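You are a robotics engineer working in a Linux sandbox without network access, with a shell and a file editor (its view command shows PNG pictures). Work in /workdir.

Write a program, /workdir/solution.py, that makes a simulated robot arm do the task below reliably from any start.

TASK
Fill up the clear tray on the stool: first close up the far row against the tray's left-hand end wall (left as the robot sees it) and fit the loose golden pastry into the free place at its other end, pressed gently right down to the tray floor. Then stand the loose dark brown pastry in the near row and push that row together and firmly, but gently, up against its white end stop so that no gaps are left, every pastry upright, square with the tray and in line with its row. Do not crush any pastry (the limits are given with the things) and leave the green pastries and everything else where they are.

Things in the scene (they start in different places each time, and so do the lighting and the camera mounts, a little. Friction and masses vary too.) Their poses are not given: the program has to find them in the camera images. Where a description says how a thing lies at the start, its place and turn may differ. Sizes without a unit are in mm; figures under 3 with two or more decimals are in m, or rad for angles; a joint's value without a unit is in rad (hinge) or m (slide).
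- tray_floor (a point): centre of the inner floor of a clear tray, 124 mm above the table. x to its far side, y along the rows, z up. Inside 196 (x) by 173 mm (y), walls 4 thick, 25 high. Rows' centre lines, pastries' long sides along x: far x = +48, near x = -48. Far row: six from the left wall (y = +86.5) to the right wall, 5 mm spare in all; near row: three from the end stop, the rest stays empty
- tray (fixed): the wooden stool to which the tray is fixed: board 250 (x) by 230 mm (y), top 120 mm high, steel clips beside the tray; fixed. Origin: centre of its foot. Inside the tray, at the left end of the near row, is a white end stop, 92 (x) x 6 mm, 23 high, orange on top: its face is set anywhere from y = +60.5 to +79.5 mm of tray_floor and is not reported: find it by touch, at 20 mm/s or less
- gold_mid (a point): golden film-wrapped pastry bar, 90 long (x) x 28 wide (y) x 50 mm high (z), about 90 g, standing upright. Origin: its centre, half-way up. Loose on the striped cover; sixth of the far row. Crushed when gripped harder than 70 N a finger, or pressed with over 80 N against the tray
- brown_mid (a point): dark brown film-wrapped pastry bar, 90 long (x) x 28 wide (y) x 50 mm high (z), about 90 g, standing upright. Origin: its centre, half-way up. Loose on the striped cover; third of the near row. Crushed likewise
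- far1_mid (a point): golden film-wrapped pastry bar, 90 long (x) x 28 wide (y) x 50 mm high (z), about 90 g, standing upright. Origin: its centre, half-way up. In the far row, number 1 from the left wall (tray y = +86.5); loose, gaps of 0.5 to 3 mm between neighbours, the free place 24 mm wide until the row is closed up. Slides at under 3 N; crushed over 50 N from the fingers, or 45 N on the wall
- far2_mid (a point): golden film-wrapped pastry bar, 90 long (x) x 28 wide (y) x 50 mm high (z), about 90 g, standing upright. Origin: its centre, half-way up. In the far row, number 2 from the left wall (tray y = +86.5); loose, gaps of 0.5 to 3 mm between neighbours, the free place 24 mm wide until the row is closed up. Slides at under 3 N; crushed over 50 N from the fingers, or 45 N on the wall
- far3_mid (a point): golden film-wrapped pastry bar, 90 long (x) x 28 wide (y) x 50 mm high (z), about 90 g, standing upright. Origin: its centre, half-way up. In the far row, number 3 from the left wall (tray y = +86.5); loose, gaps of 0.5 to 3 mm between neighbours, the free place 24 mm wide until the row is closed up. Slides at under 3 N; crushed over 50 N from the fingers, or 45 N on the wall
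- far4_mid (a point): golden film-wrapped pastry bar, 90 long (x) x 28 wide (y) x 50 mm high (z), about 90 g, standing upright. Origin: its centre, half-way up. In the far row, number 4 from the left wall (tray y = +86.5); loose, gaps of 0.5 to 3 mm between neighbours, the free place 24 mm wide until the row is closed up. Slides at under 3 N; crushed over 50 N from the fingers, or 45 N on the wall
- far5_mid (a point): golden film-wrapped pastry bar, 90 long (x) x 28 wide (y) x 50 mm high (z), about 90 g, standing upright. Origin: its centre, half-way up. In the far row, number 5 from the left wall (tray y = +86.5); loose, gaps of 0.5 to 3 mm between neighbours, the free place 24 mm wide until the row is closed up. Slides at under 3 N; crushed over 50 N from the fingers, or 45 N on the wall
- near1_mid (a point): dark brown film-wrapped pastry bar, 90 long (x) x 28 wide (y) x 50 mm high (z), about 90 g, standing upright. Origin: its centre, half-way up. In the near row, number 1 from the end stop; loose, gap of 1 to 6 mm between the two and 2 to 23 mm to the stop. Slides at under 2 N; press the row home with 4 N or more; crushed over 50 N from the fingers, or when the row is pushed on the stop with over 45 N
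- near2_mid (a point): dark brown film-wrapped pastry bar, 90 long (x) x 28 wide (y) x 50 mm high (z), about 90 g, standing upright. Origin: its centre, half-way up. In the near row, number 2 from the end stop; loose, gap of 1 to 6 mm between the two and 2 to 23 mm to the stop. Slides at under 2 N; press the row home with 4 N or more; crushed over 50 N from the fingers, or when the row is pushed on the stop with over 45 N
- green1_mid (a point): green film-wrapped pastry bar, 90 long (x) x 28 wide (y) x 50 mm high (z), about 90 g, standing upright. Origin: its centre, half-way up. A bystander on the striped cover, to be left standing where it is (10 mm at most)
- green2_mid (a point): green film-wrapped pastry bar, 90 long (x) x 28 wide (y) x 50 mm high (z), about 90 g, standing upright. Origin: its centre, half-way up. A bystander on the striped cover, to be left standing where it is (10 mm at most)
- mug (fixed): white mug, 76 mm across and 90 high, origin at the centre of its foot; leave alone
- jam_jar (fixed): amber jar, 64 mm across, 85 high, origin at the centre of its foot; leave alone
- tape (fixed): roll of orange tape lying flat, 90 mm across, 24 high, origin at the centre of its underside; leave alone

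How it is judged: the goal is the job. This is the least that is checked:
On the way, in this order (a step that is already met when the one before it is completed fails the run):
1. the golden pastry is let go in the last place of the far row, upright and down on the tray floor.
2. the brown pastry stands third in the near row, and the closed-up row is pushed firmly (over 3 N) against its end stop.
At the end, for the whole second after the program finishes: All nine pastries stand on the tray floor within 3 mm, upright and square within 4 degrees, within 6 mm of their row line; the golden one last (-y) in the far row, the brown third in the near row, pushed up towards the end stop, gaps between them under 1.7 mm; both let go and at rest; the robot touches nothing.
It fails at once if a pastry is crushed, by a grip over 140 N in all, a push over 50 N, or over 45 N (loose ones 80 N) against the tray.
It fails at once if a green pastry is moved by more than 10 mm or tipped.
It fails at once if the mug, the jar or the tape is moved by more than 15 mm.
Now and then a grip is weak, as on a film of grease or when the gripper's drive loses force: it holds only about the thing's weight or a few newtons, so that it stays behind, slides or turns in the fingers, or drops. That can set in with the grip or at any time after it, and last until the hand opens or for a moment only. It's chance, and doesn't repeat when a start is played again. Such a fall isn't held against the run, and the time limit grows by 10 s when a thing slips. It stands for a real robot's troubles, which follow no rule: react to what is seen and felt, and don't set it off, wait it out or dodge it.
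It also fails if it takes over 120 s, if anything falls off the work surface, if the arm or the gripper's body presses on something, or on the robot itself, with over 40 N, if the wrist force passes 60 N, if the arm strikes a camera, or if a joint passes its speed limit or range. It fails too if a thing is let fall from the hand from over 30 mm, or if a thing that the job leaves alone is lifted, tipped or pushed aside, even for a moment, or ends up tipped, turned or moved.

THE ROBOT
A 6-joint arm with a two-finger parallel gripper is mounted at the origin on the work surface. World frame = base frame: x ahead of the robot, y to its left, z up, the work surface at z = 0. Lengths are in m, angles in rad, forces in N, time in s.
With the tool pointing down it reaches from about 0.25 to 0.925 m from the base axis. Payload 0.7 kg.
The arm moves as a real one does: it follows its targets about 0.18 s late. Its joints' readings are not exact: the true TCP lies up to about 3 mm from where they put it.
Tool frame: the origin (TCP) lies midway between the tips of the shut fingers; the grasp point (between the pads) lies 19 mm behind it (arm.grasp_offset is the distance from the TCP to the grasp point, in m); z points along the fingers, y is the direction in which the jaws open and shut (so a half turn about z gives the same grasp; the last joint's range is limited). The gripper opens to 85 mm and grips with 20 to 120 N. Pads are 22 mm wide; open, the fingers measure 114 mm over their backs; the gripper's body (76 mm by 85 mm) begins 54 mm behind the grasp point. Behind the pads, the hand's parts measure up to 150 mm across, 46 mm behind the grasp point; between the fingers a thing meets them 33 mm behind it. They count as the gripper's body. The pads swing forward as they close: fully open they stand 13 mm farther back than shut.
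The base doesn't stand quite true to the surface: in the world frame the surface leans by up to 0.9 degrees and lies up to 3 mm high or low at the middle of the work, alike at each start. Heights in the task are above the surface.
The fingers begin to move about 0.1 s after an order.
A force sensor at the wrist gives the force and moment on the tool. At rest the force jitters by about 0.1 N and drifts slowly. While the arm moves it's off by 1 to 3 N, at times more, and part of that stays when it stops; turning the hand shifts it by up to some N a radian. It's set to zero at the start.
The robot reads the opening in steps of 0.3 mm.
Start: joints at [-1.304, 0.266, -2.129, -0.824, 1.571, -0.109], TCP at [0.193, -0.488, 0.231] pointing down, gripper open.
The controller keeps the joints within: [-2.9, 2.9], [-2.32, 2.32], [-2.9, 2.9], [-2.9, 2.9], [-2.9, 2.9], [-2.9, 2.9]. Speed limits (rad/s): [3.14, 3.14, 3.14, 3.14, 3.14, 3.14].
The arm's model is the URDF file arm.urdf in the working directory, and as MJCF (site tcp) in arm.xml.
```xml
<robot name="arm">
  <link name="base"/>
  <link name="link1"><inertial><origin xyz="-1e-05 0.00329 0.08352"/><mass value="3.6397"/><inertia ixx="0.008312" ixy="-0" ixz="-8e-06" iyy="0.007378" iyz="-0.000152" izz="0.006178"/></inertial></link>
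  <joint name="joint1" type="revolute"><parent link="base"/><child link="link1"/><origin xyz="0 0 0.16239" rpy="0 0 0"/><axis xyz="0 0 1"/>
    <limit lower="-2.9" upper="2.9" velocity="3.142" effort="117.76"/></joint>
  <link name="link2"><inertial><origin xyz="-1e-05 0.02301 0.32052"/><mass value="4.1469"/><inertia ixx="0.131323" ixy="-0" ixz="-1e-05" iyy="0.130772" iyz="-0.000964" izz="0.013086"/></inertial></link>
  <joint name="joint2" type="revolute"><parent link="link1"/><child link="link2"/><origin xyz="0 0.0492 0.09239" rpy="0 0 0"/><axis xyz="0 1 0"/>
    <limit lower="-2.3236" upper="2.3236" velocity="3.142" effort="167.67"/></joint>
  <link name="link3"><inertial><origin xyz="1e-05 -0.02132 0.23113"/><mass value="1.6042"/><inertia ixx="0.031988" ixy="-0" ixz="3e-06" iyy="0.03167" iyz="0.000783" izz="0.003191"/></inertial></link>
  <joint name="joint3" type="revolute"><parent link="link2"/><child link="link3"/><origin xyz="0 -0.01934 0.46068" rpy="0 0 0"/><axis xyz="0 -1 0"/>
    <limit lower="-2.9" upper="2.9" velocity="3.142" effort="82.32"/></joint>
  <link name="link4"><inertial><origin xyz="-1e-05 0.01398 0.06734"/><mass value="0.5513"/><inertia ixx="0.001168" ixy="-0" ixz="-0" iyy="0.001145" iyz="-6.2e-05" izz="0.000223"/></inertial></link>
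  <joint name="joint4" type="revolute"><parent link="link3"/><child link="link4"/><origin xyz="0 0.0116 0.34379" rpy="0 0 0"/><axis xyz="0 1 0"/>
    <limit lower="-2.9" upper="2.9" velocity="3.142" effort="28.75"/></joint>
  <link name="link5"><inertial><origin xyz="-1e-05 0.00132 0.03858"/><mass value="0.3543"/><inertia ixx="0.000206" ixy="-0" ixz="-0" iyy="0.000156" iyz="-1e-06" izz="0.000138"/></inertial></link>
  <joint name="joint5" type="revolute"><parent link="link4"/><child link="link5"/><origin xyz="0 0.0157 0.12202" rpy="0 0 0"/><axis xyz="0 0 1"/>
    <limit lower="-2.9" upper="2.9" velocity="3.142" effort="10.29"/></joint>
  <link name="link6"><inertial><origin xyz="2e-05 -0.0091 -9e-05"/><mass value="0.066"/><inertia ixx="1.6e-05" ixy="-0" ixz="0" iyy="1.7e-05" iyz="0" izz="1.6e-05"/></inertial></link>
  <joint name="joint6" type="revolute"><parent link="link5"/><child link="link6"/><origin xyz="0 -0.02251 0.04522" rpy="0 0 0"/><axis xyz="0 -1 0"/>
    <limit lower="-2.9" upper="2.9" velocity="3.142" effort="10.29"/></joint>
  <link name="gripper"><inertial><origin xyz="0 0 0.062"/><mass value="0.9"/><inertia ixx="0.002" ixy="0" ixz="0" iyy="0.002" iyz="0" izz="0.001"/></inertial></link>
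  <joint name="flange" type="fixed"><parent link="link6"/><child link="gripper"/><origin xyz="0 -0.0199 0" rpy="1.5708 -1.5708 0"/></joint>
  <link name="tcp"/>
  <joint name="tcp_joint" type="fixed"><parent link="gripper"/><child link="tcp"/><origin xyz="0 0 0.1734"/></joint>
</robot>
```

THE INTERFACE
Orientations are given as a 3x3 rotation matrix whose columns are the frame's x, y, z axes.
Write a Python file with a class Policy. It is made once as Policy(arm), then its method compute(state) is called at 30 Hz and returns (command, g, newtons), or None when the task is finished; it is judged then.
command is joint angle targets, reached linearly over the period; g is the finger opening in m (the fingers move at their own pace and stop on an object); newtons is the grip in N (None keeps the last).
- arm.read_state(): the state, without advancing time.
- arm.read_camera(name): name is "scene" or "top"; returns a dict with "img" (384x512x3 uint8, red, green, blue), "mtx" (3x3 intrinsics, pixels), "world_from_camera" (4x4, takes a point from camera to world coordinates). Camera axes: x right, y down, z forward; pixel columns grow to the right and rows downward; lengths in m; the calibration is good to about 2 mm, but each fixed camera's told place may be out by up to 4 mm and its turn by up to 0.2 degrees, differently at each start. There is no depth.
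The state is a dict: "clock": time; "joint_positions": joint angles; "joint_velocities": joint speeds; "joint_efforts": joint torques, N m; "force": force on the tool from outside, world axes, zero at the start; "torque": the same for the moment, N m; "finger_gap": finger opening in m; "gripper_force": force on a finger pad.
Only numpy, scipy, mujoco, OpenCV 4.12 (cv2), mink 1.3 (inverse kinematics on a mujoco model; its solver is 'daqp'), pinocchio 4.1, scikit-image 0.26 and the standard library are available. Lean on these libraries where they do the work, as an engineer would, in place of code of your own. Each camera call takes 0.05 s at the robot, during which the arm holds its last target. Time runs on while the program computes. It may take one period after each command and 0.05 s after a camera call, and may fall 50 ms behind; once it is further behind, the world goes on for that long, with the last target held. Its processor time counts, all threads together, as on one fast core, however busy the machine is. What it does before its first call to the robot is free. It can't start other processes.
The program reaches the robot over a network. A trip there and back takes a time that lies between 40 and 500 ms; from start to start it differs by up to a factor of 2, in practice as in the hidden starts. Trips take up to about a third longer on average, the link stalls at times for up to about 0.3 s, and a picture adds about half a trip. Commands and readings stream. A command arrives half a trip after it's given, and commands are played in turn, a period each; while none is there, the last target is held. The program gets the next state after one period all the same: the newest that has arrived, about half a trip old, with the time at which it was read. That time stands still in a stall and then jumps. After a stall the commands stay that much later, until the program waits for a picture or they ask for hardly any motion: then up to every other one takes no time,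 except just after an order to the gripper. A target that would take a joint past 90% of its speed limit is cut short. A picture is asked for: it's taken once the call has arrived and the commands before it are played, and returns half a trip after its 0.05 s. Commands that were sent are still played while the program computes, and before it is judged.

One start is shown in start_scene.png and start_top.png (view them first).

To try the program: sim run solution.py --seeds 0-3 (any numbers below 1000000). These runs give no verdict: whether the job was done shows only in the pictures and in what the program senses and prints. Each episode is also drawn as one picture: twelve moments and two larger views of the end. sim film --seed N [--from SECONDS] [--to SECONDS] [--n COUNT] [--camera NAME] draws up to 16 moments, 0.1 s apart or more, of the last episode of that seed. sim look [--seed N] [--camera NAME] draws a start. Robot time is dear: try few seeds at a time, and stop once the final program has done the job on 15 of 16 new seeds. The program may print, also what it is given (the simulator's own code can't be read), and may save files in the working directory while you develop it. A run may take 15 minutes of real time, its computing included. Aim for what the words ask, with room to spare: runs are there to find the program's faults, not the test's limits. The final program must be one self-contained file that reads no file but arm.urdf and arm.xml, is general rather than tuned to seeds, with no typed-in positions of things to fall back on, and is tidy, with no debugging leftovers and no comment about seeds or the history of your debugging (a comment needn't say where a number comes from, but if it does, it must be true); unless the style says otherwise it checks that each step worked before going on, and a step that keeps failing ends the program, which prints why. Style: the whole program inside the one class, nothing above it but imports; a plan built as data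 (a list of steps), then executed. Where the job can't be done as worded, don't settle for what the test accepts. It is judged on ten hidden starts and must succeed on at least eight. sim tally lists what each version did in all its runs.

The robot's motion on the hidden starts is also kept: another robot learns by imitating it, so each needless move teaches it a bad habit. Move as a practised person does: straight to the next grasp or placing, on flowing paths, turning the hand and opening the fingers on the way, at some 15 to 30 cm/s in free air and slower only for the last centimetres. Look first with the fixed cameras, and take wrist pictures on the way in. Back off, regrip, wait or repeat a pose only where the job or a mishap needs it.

```bash
cd /workdir; ls -la; cat arm.xml; sim --help; nproc
```

View /workdir/start_scene.png

View /workdir/start_top.png

```text
total 544
drwxr-xr-x  3 agent agent   4096 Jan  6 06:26 .
drwxr-xr-x 23 root  root    4096 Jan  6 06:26 ..
-rw-r--r--  1 agent agent   3029 Jan  1  1970 arm.urdf
-rw-r--r--  1 agent agent   2070 Jan  1  1970 arm.xml
drwxr-xr-x  2 agent agent   4096 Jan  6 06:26 pics
-rw-r--r--  1 agent agent 281906 Jan  1  1970 start_scene.png
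-rw-r--r--  1 agent agent 250036 Jan  1  1970 start_top.png
<mujoco model="arm">
  <compiler angle="radian" eulerseq="XYZ"/>
  <worldbody>
    <body name="link1" pos="0 0 0.16239" euler="0 0 0">
      <joint name="joint1" axis="0 0 1" range="-2.9 2.9" armature="2.61"/>
      <inertial pos="-1e-05 0.00329 0.08352" mass="3.6397" fullinertia="0.008312 0.007378 0.006178 -0 -8e-06 -0.000152"/>
      <body name="link2" pos="0 0.0492 0.09239" euler="0 0 0">
        <joint name="joint2" axis="0 1 0" range="-2.3236 2.3236" armature="4.22"/>
        <inertial pos="-1e-05 0.02301 0.32052" mass="4.1469" fullinertia="0.131323 0.130772 0.013086 -0 -1e-05 -0.000964"/>
        <body name="link3" pos="0 -0.01934 0.46068" euler="0 0 0">
          <joint name="joint3" axis="0 -1 0" range="-2.9 2.9" armature="0.944"/>
          <inertial pos="1e-05 -0.02132 0.23113" mass="1.6042" fullinertia="0.031988 0.03167 0.003191 -0 3e-06 0.000783"/>
          <body name="link4" pos="0 0.0116 0.34379" euler="0 0 0">
            <joint name="joint4" axis="0 1 0" range="-2.9 2.9" armature="0.153"/>
            <inertial pos="-1e-05 0.01398 0.06734" mass="0.5513" fullinertia="0.001168 0.001145 0.000223 -0 -0 -6.2e-05"/>
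            <body name="link5" pos="0 0.0157 0.12202" euler="0 0 0">
              <joint name="joint5" axis="0 0 1" range="-2.9 2.9" armature="0.0351"/>
              <inertial pos="-1e-05 0.00132 0.03858" mass="0.3543" fullinertia="0.000206 0.000156 0.000138 -0 -0 -1e-06"/>
              <body name="link6" pos="0 -0.02251 0.04522" euler="0 0 0">
                <joint name="joint6" axis="0 -1 0" range="-2.9 2.9" armature="0.0277"/>
                <inertial pos="2e-05 -0.0091 -9e-05" mass="0.066" fullinertia="1.6e-05 1.7e-05 1.6e-05 -0 0 0"/>
                <body name="gripper" pos="0 -0.0199 0" euler="1.5708 -1.5708 0">
                  <inertial pos="0 0 0.062" mass="0.9" diaginertia="0.002 0.002 0.001"/>
                  <site name="tcp" pos="0 0 0.1734"/>
                </body>
              </body>
            </body>
          </body>
        </body>
      </body>
    </body>
  </worldbody>
</mujoco>usage: sim [-h] {run,look,film,tally} ...

positional arguments:
  {run,look,film,tally}

options:
  -h, --help            show this help message and exit
4
```

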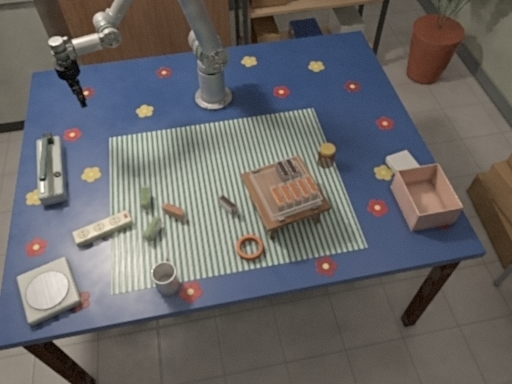

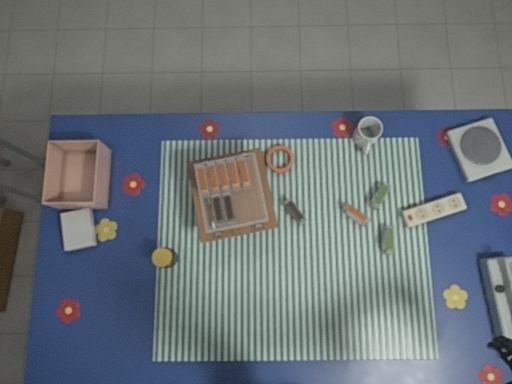

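```bash
cd /workdir; for c in run look film tally; do sim $c -h; done; ls pics; python -c "
import cv2
a=cv2.imread('start_top.png');b=cv2.imread('start_scene.png');print(a.shape)
cv2.imwrite('z1.png',cv2.resize(a[130:270,170:410],None,fx=6,fy=6,interpolation=cv2.INTER_CUBIC))
cv2.imwrite('z2.png',cv2.resize(b[130:270,120:360],None,fx=6,fy=6,interpolation=cv2.INTER_CUBIC))
"
```

View /workdir/z1.png

View /workdir/z2.png

```text
usage: sim run [-h] [--seeds SEEDS] [--film] program

positional arguments:
  program

options:
  -h, --help     show this help message and exit
  --seeds SEEDS
  --film
usage: sim look [-h] [--seed SEED] [--camera CAMERA]

options:
  -h, --help       show this help message and exit
  --seed SEED
  --camera CAMERA
usage: sim film [-h] [--seed SEED] [--from START] [--to STOP] [--n N]
                [--camera CAMERA]

options:
  -h, --help       show this help message and exit
  --seed SEED
  --from START
  --to STOP
  --n N
  --camera CAMERA
usage: sim tally [-h] [program]

positional arguments:
  program

options:
  -h, --help  show this help message and exit
(384, 512, 3)
```

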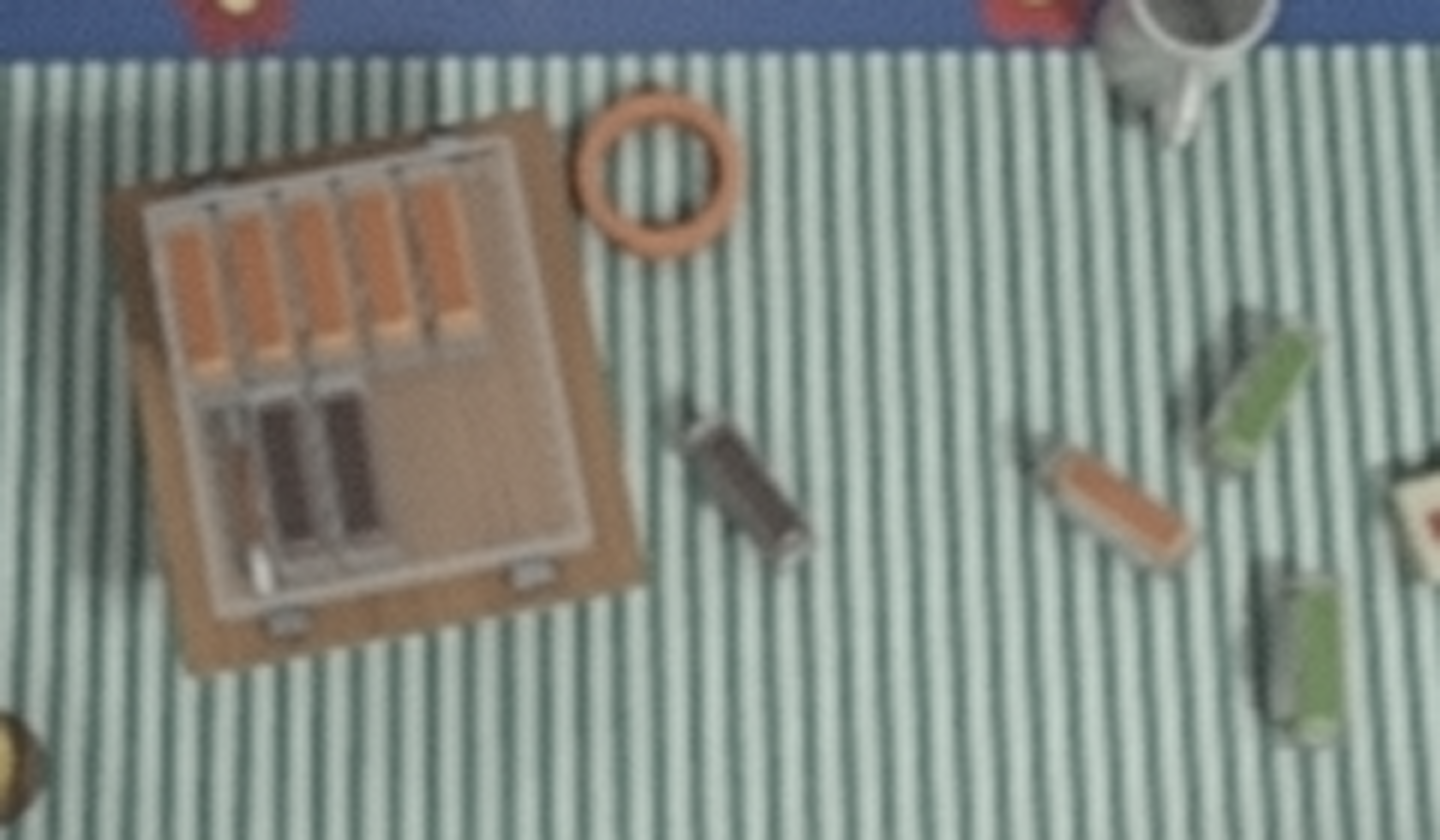

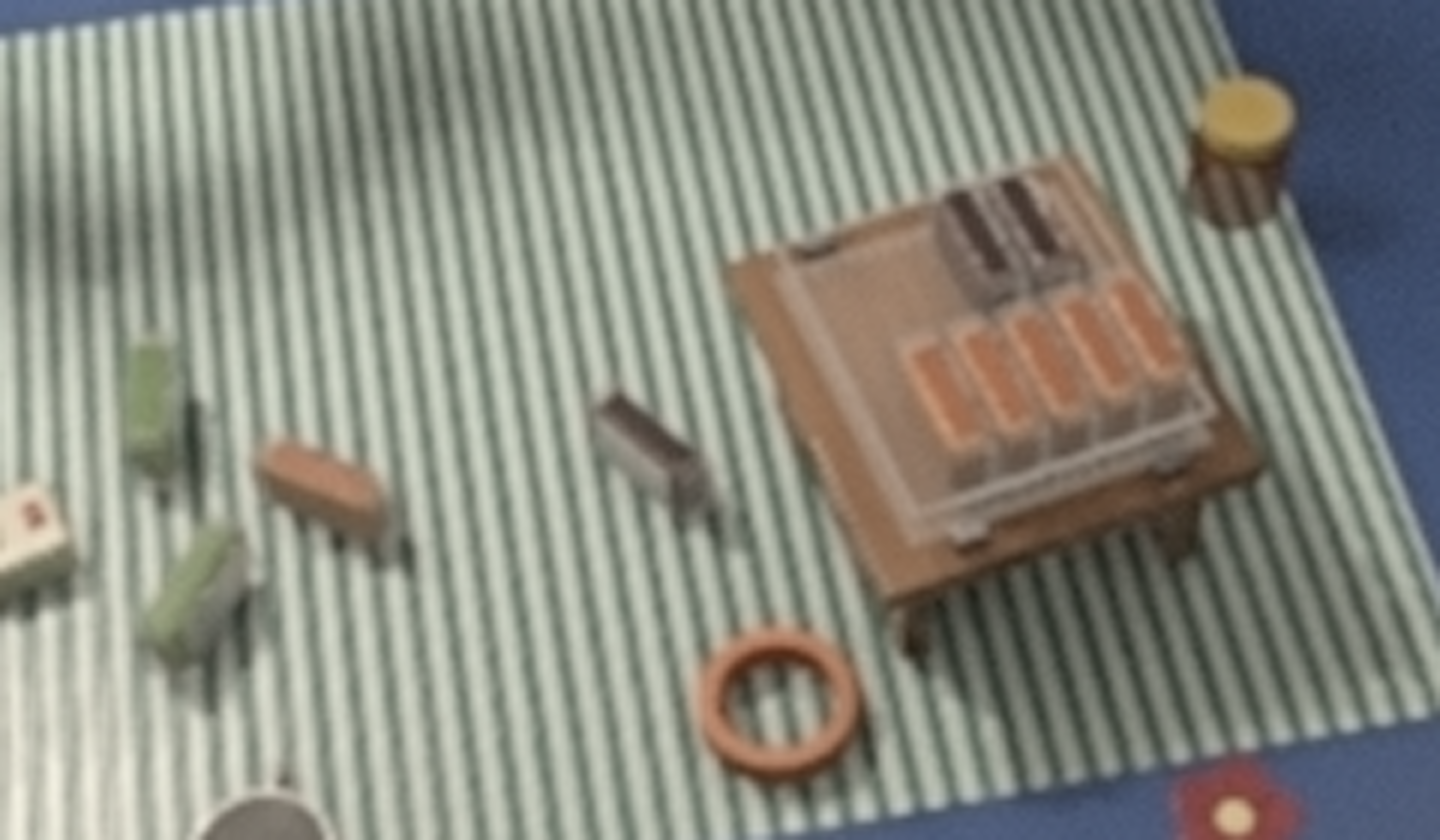

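```bash
cd /workdir; mkdir -p data; cat > grab.py <<'E'
import numpy as np, pickle, time, os
class Policy:
    def __init__(s, arm):
        s.arm=arm
        print([a for a in dir(arm) if not a.startswith('_')], arm.grasp_offset)
    def compute(s, st):
        d={n:s.arm.read_camera(n) for n in ('top','scene')}
        print(st, s.arm.read_state()['clock'])
        for n in d: print(d[n]['mtx'], d[n]['world_from_camera'])
        pickle.dump(d,open('data/g%d.pkl'%len([f for f in os.listdir('data') if f.startswith('g')]),'wb'))
        return None
E
time sim run grab.py --seeds 0; sim look --seed 1; ls pics data
```

```text
seed 0: ran (2.02 s)
  peaks (forces smoothed over 0.04 s; joint_speed as a share of its limit): {'wrist_N': 0.01, 'joint_speed': 0.0}
  printed:
    ['Unreachable', 'grasp_offset', 'read_camera', 'read_state'] 0.0187
    {'clock': 0.0, 'joint_positions': array([-1.30410573,  0.26619996, -2.1290471 , -0.82313177,  1.57080391,
           -0.10912693]), 'joint_velocities': array([ 0.00086604, -0.00060711, -0.00153529, -0.00068111, -0.00149751,
            0.00011412]), 'joint_efforts': array([-1.01261611e-01, -1.65344556e+01,  1.13886720e+01, -2.56532072e+00,
           -1.64510347e-02,  1.85699966e-02]), 'force': array([0., 0., 0.]), 'torque': array([-3.29137431e-05, -4.63106880e-04,  2.80138168e-04]), 'gripper_force': 0.0, 'finger_gap': 0.08528} 0.625
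    [[382.22510437   0.         258.02926293]
     [  0.         382.22510437 196.34203169]
     [  0.           0.           1.        ]] [[-0.02418649 -0.97687727  0.21242838  0.39227269]
     [-0.99966174  0.02566526  0.00420611  0.06665292]
     [-0.00956088 -0.21225479 -0.97716759  1.22482925]
     [ 0.          0.          0.          1.        ]]
    [[456.01484023   0.         261.02437218]
     [  0.         456.01484023 195.05196213]
     [  0.           0.           1.        ]] [[ 0.20050247  0.79680514 -0.57000029  1.51702708]
     [ 0.97962025 -0.15596075  0.1265718  -0.11010006]
     [ 0.01195539 -0.58376178 -0.81183696  1.37821131]
     [ 0.          0.          0.          1.        ]]
1 run
picture: /workdir/pics/look_1.png
data:
g0.pkl

pics:
look_1.png

real	0m3.203s
user	0m0.032s
sys	0m0.009s
```

View /workdir/pics/look_1.png

```bash
cd /workdir; sed -i '/print/d' grab.py; sim run grab.py --seeds 1-15 | tail -5; ls data pics; sim tally
```

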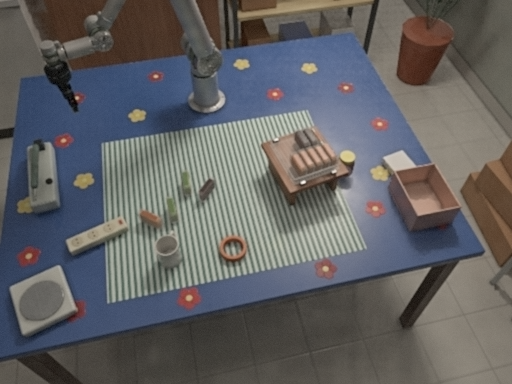

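```text
seed 14: ran (2.09 s)
  peaks (forces smoothed over 0.04 s; joint_speed as a share of its limit): {'wrist_N': 0.01, 'joint_speed': 0.0}
seed 15: ran (2.37 s)
  peaks (forces smoothed over 0.04 s; joint_speed as a share of its limit): {'wrist_N': 0.01, 'joint_speed': 0.0}
15 run
data:
g0.pkl
g1.pkl
g10.pkl
g11.pkl
g12.pkl
g13.pkl
g14.pkl
g15.pkl
g2.pkl
g3.pkl
g4.pkl
g5.pkl
g6.pkl
g7.pkl
g8.pkl
g9.pkl

pics:
look_1.png
version 1, grab.py: 1 runs, on seeds 0; peak wrist force 0 N, highest fall 0 mm, largest shift of a thing to be left alone 0 mm
version 2, grab.py: 15 runs, on seeds 1-15; peak wrist force 0 N, highest fall 0 mm, largest shift of a thing to be left alone 0 mm
The program as it stands hasn't run.
```

```bash
cd /workdir; cat > ortho.py <<'E'
import numpy as np,cv2,pickle
def ortho(c,z,x0,x1,y0,y1,res):
    X,Y=np.meshgrid(np.arange(x1,x0,-res),np.arange(y1,y0,-res),indexing='ij')
    P=np.stack([X,Y,np.full_like(X,z)],-1)
    T=np.linalg.inv(c['world_from_camera']);p=(P@T[:3,:3].T+T[:3,3])@c['mtx'].T
    return cv2.remap(c['img'],(p[...,0]/p[...,2]).astype('f4'),(p[...,1]/p[...,2]).astype('f4'),cv2.INTER_CUBIC)
if __name__=='__main__':
  for cam in('top','scene'):
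    ims=[ortho(pickle.load(open(f'data/g{i}.pkl','rb'))[cam],0.1,0.25,0.85,-0.45,0.5,0.002) for i in range(16)]
    cv2.imwrite(f'm_{cam}.png',np.vstack([np.hstack(ims[i:i+4]) for i in range(0,16,4)])[...,::-1])
E
python ortho.py
```

View /workdir/m_top.png

View /workdir/m_scene.png

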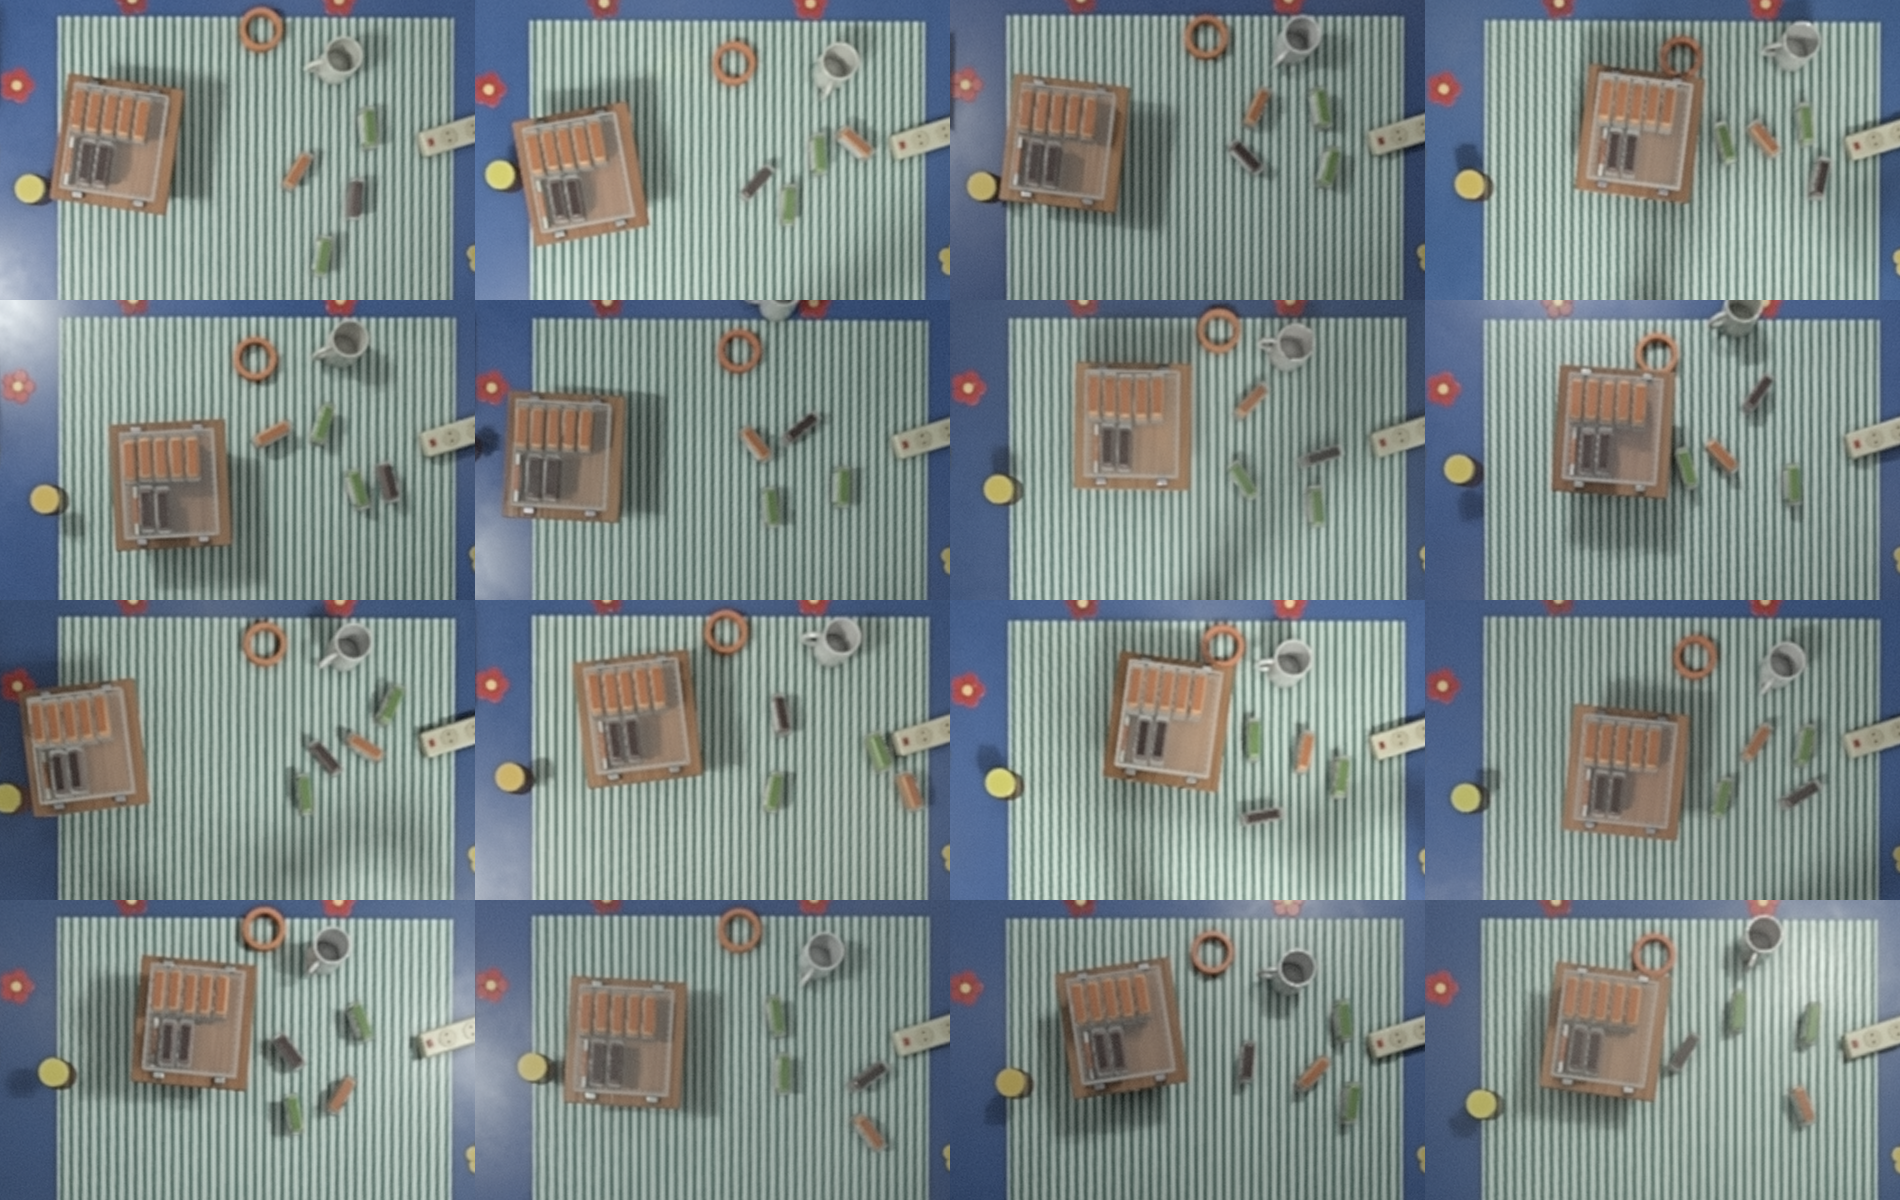

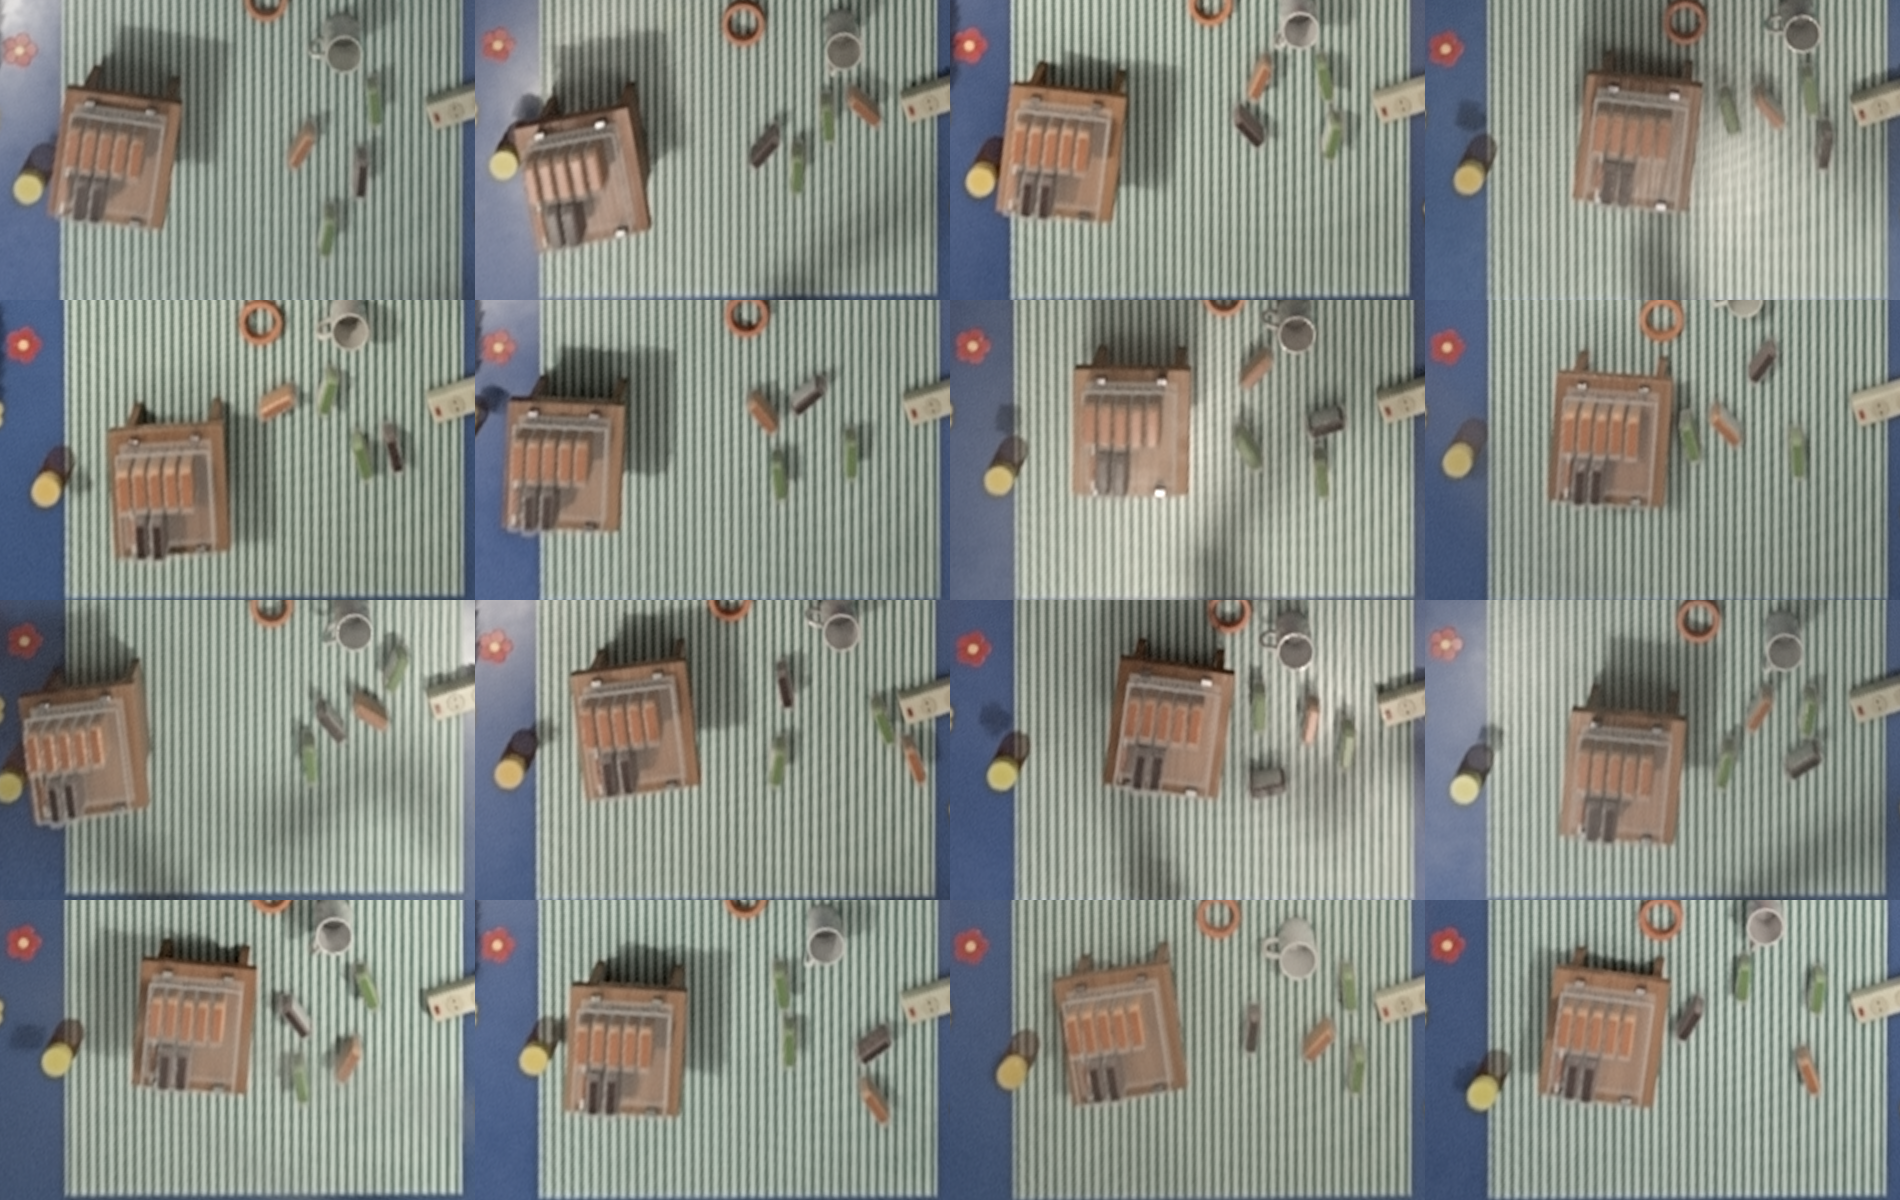

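```bash
cd /workdir; python -c "
from ortho import *
rows=[]
for i in (4,6,13):
  d=pickle.load(open(f'data/g{i}.pkl','rb'))
  rows.append(np.hstack([ortho(d[c],0.05,0.33,0.73,-0.45,0.08,0.0006) for c in ('top','scene')]))
cv2.imwrite('z1.png',np.vstack(rows)[...,::-1])
rows=[]
for i in (4,6,13):
  d=pickle.load(open(f'data/g{i}.pkl','rb'))
  rows.append(np.hstack([ortho(d[c],0.174,0.33,0.73,0,0.4,0.0006) for c in ('top','scene')]))
cv2.imwrite('z2.png',np.vstack(rows)[...,::-1])
"
```

View /workdir/z1.png

View /workdir/z2.png

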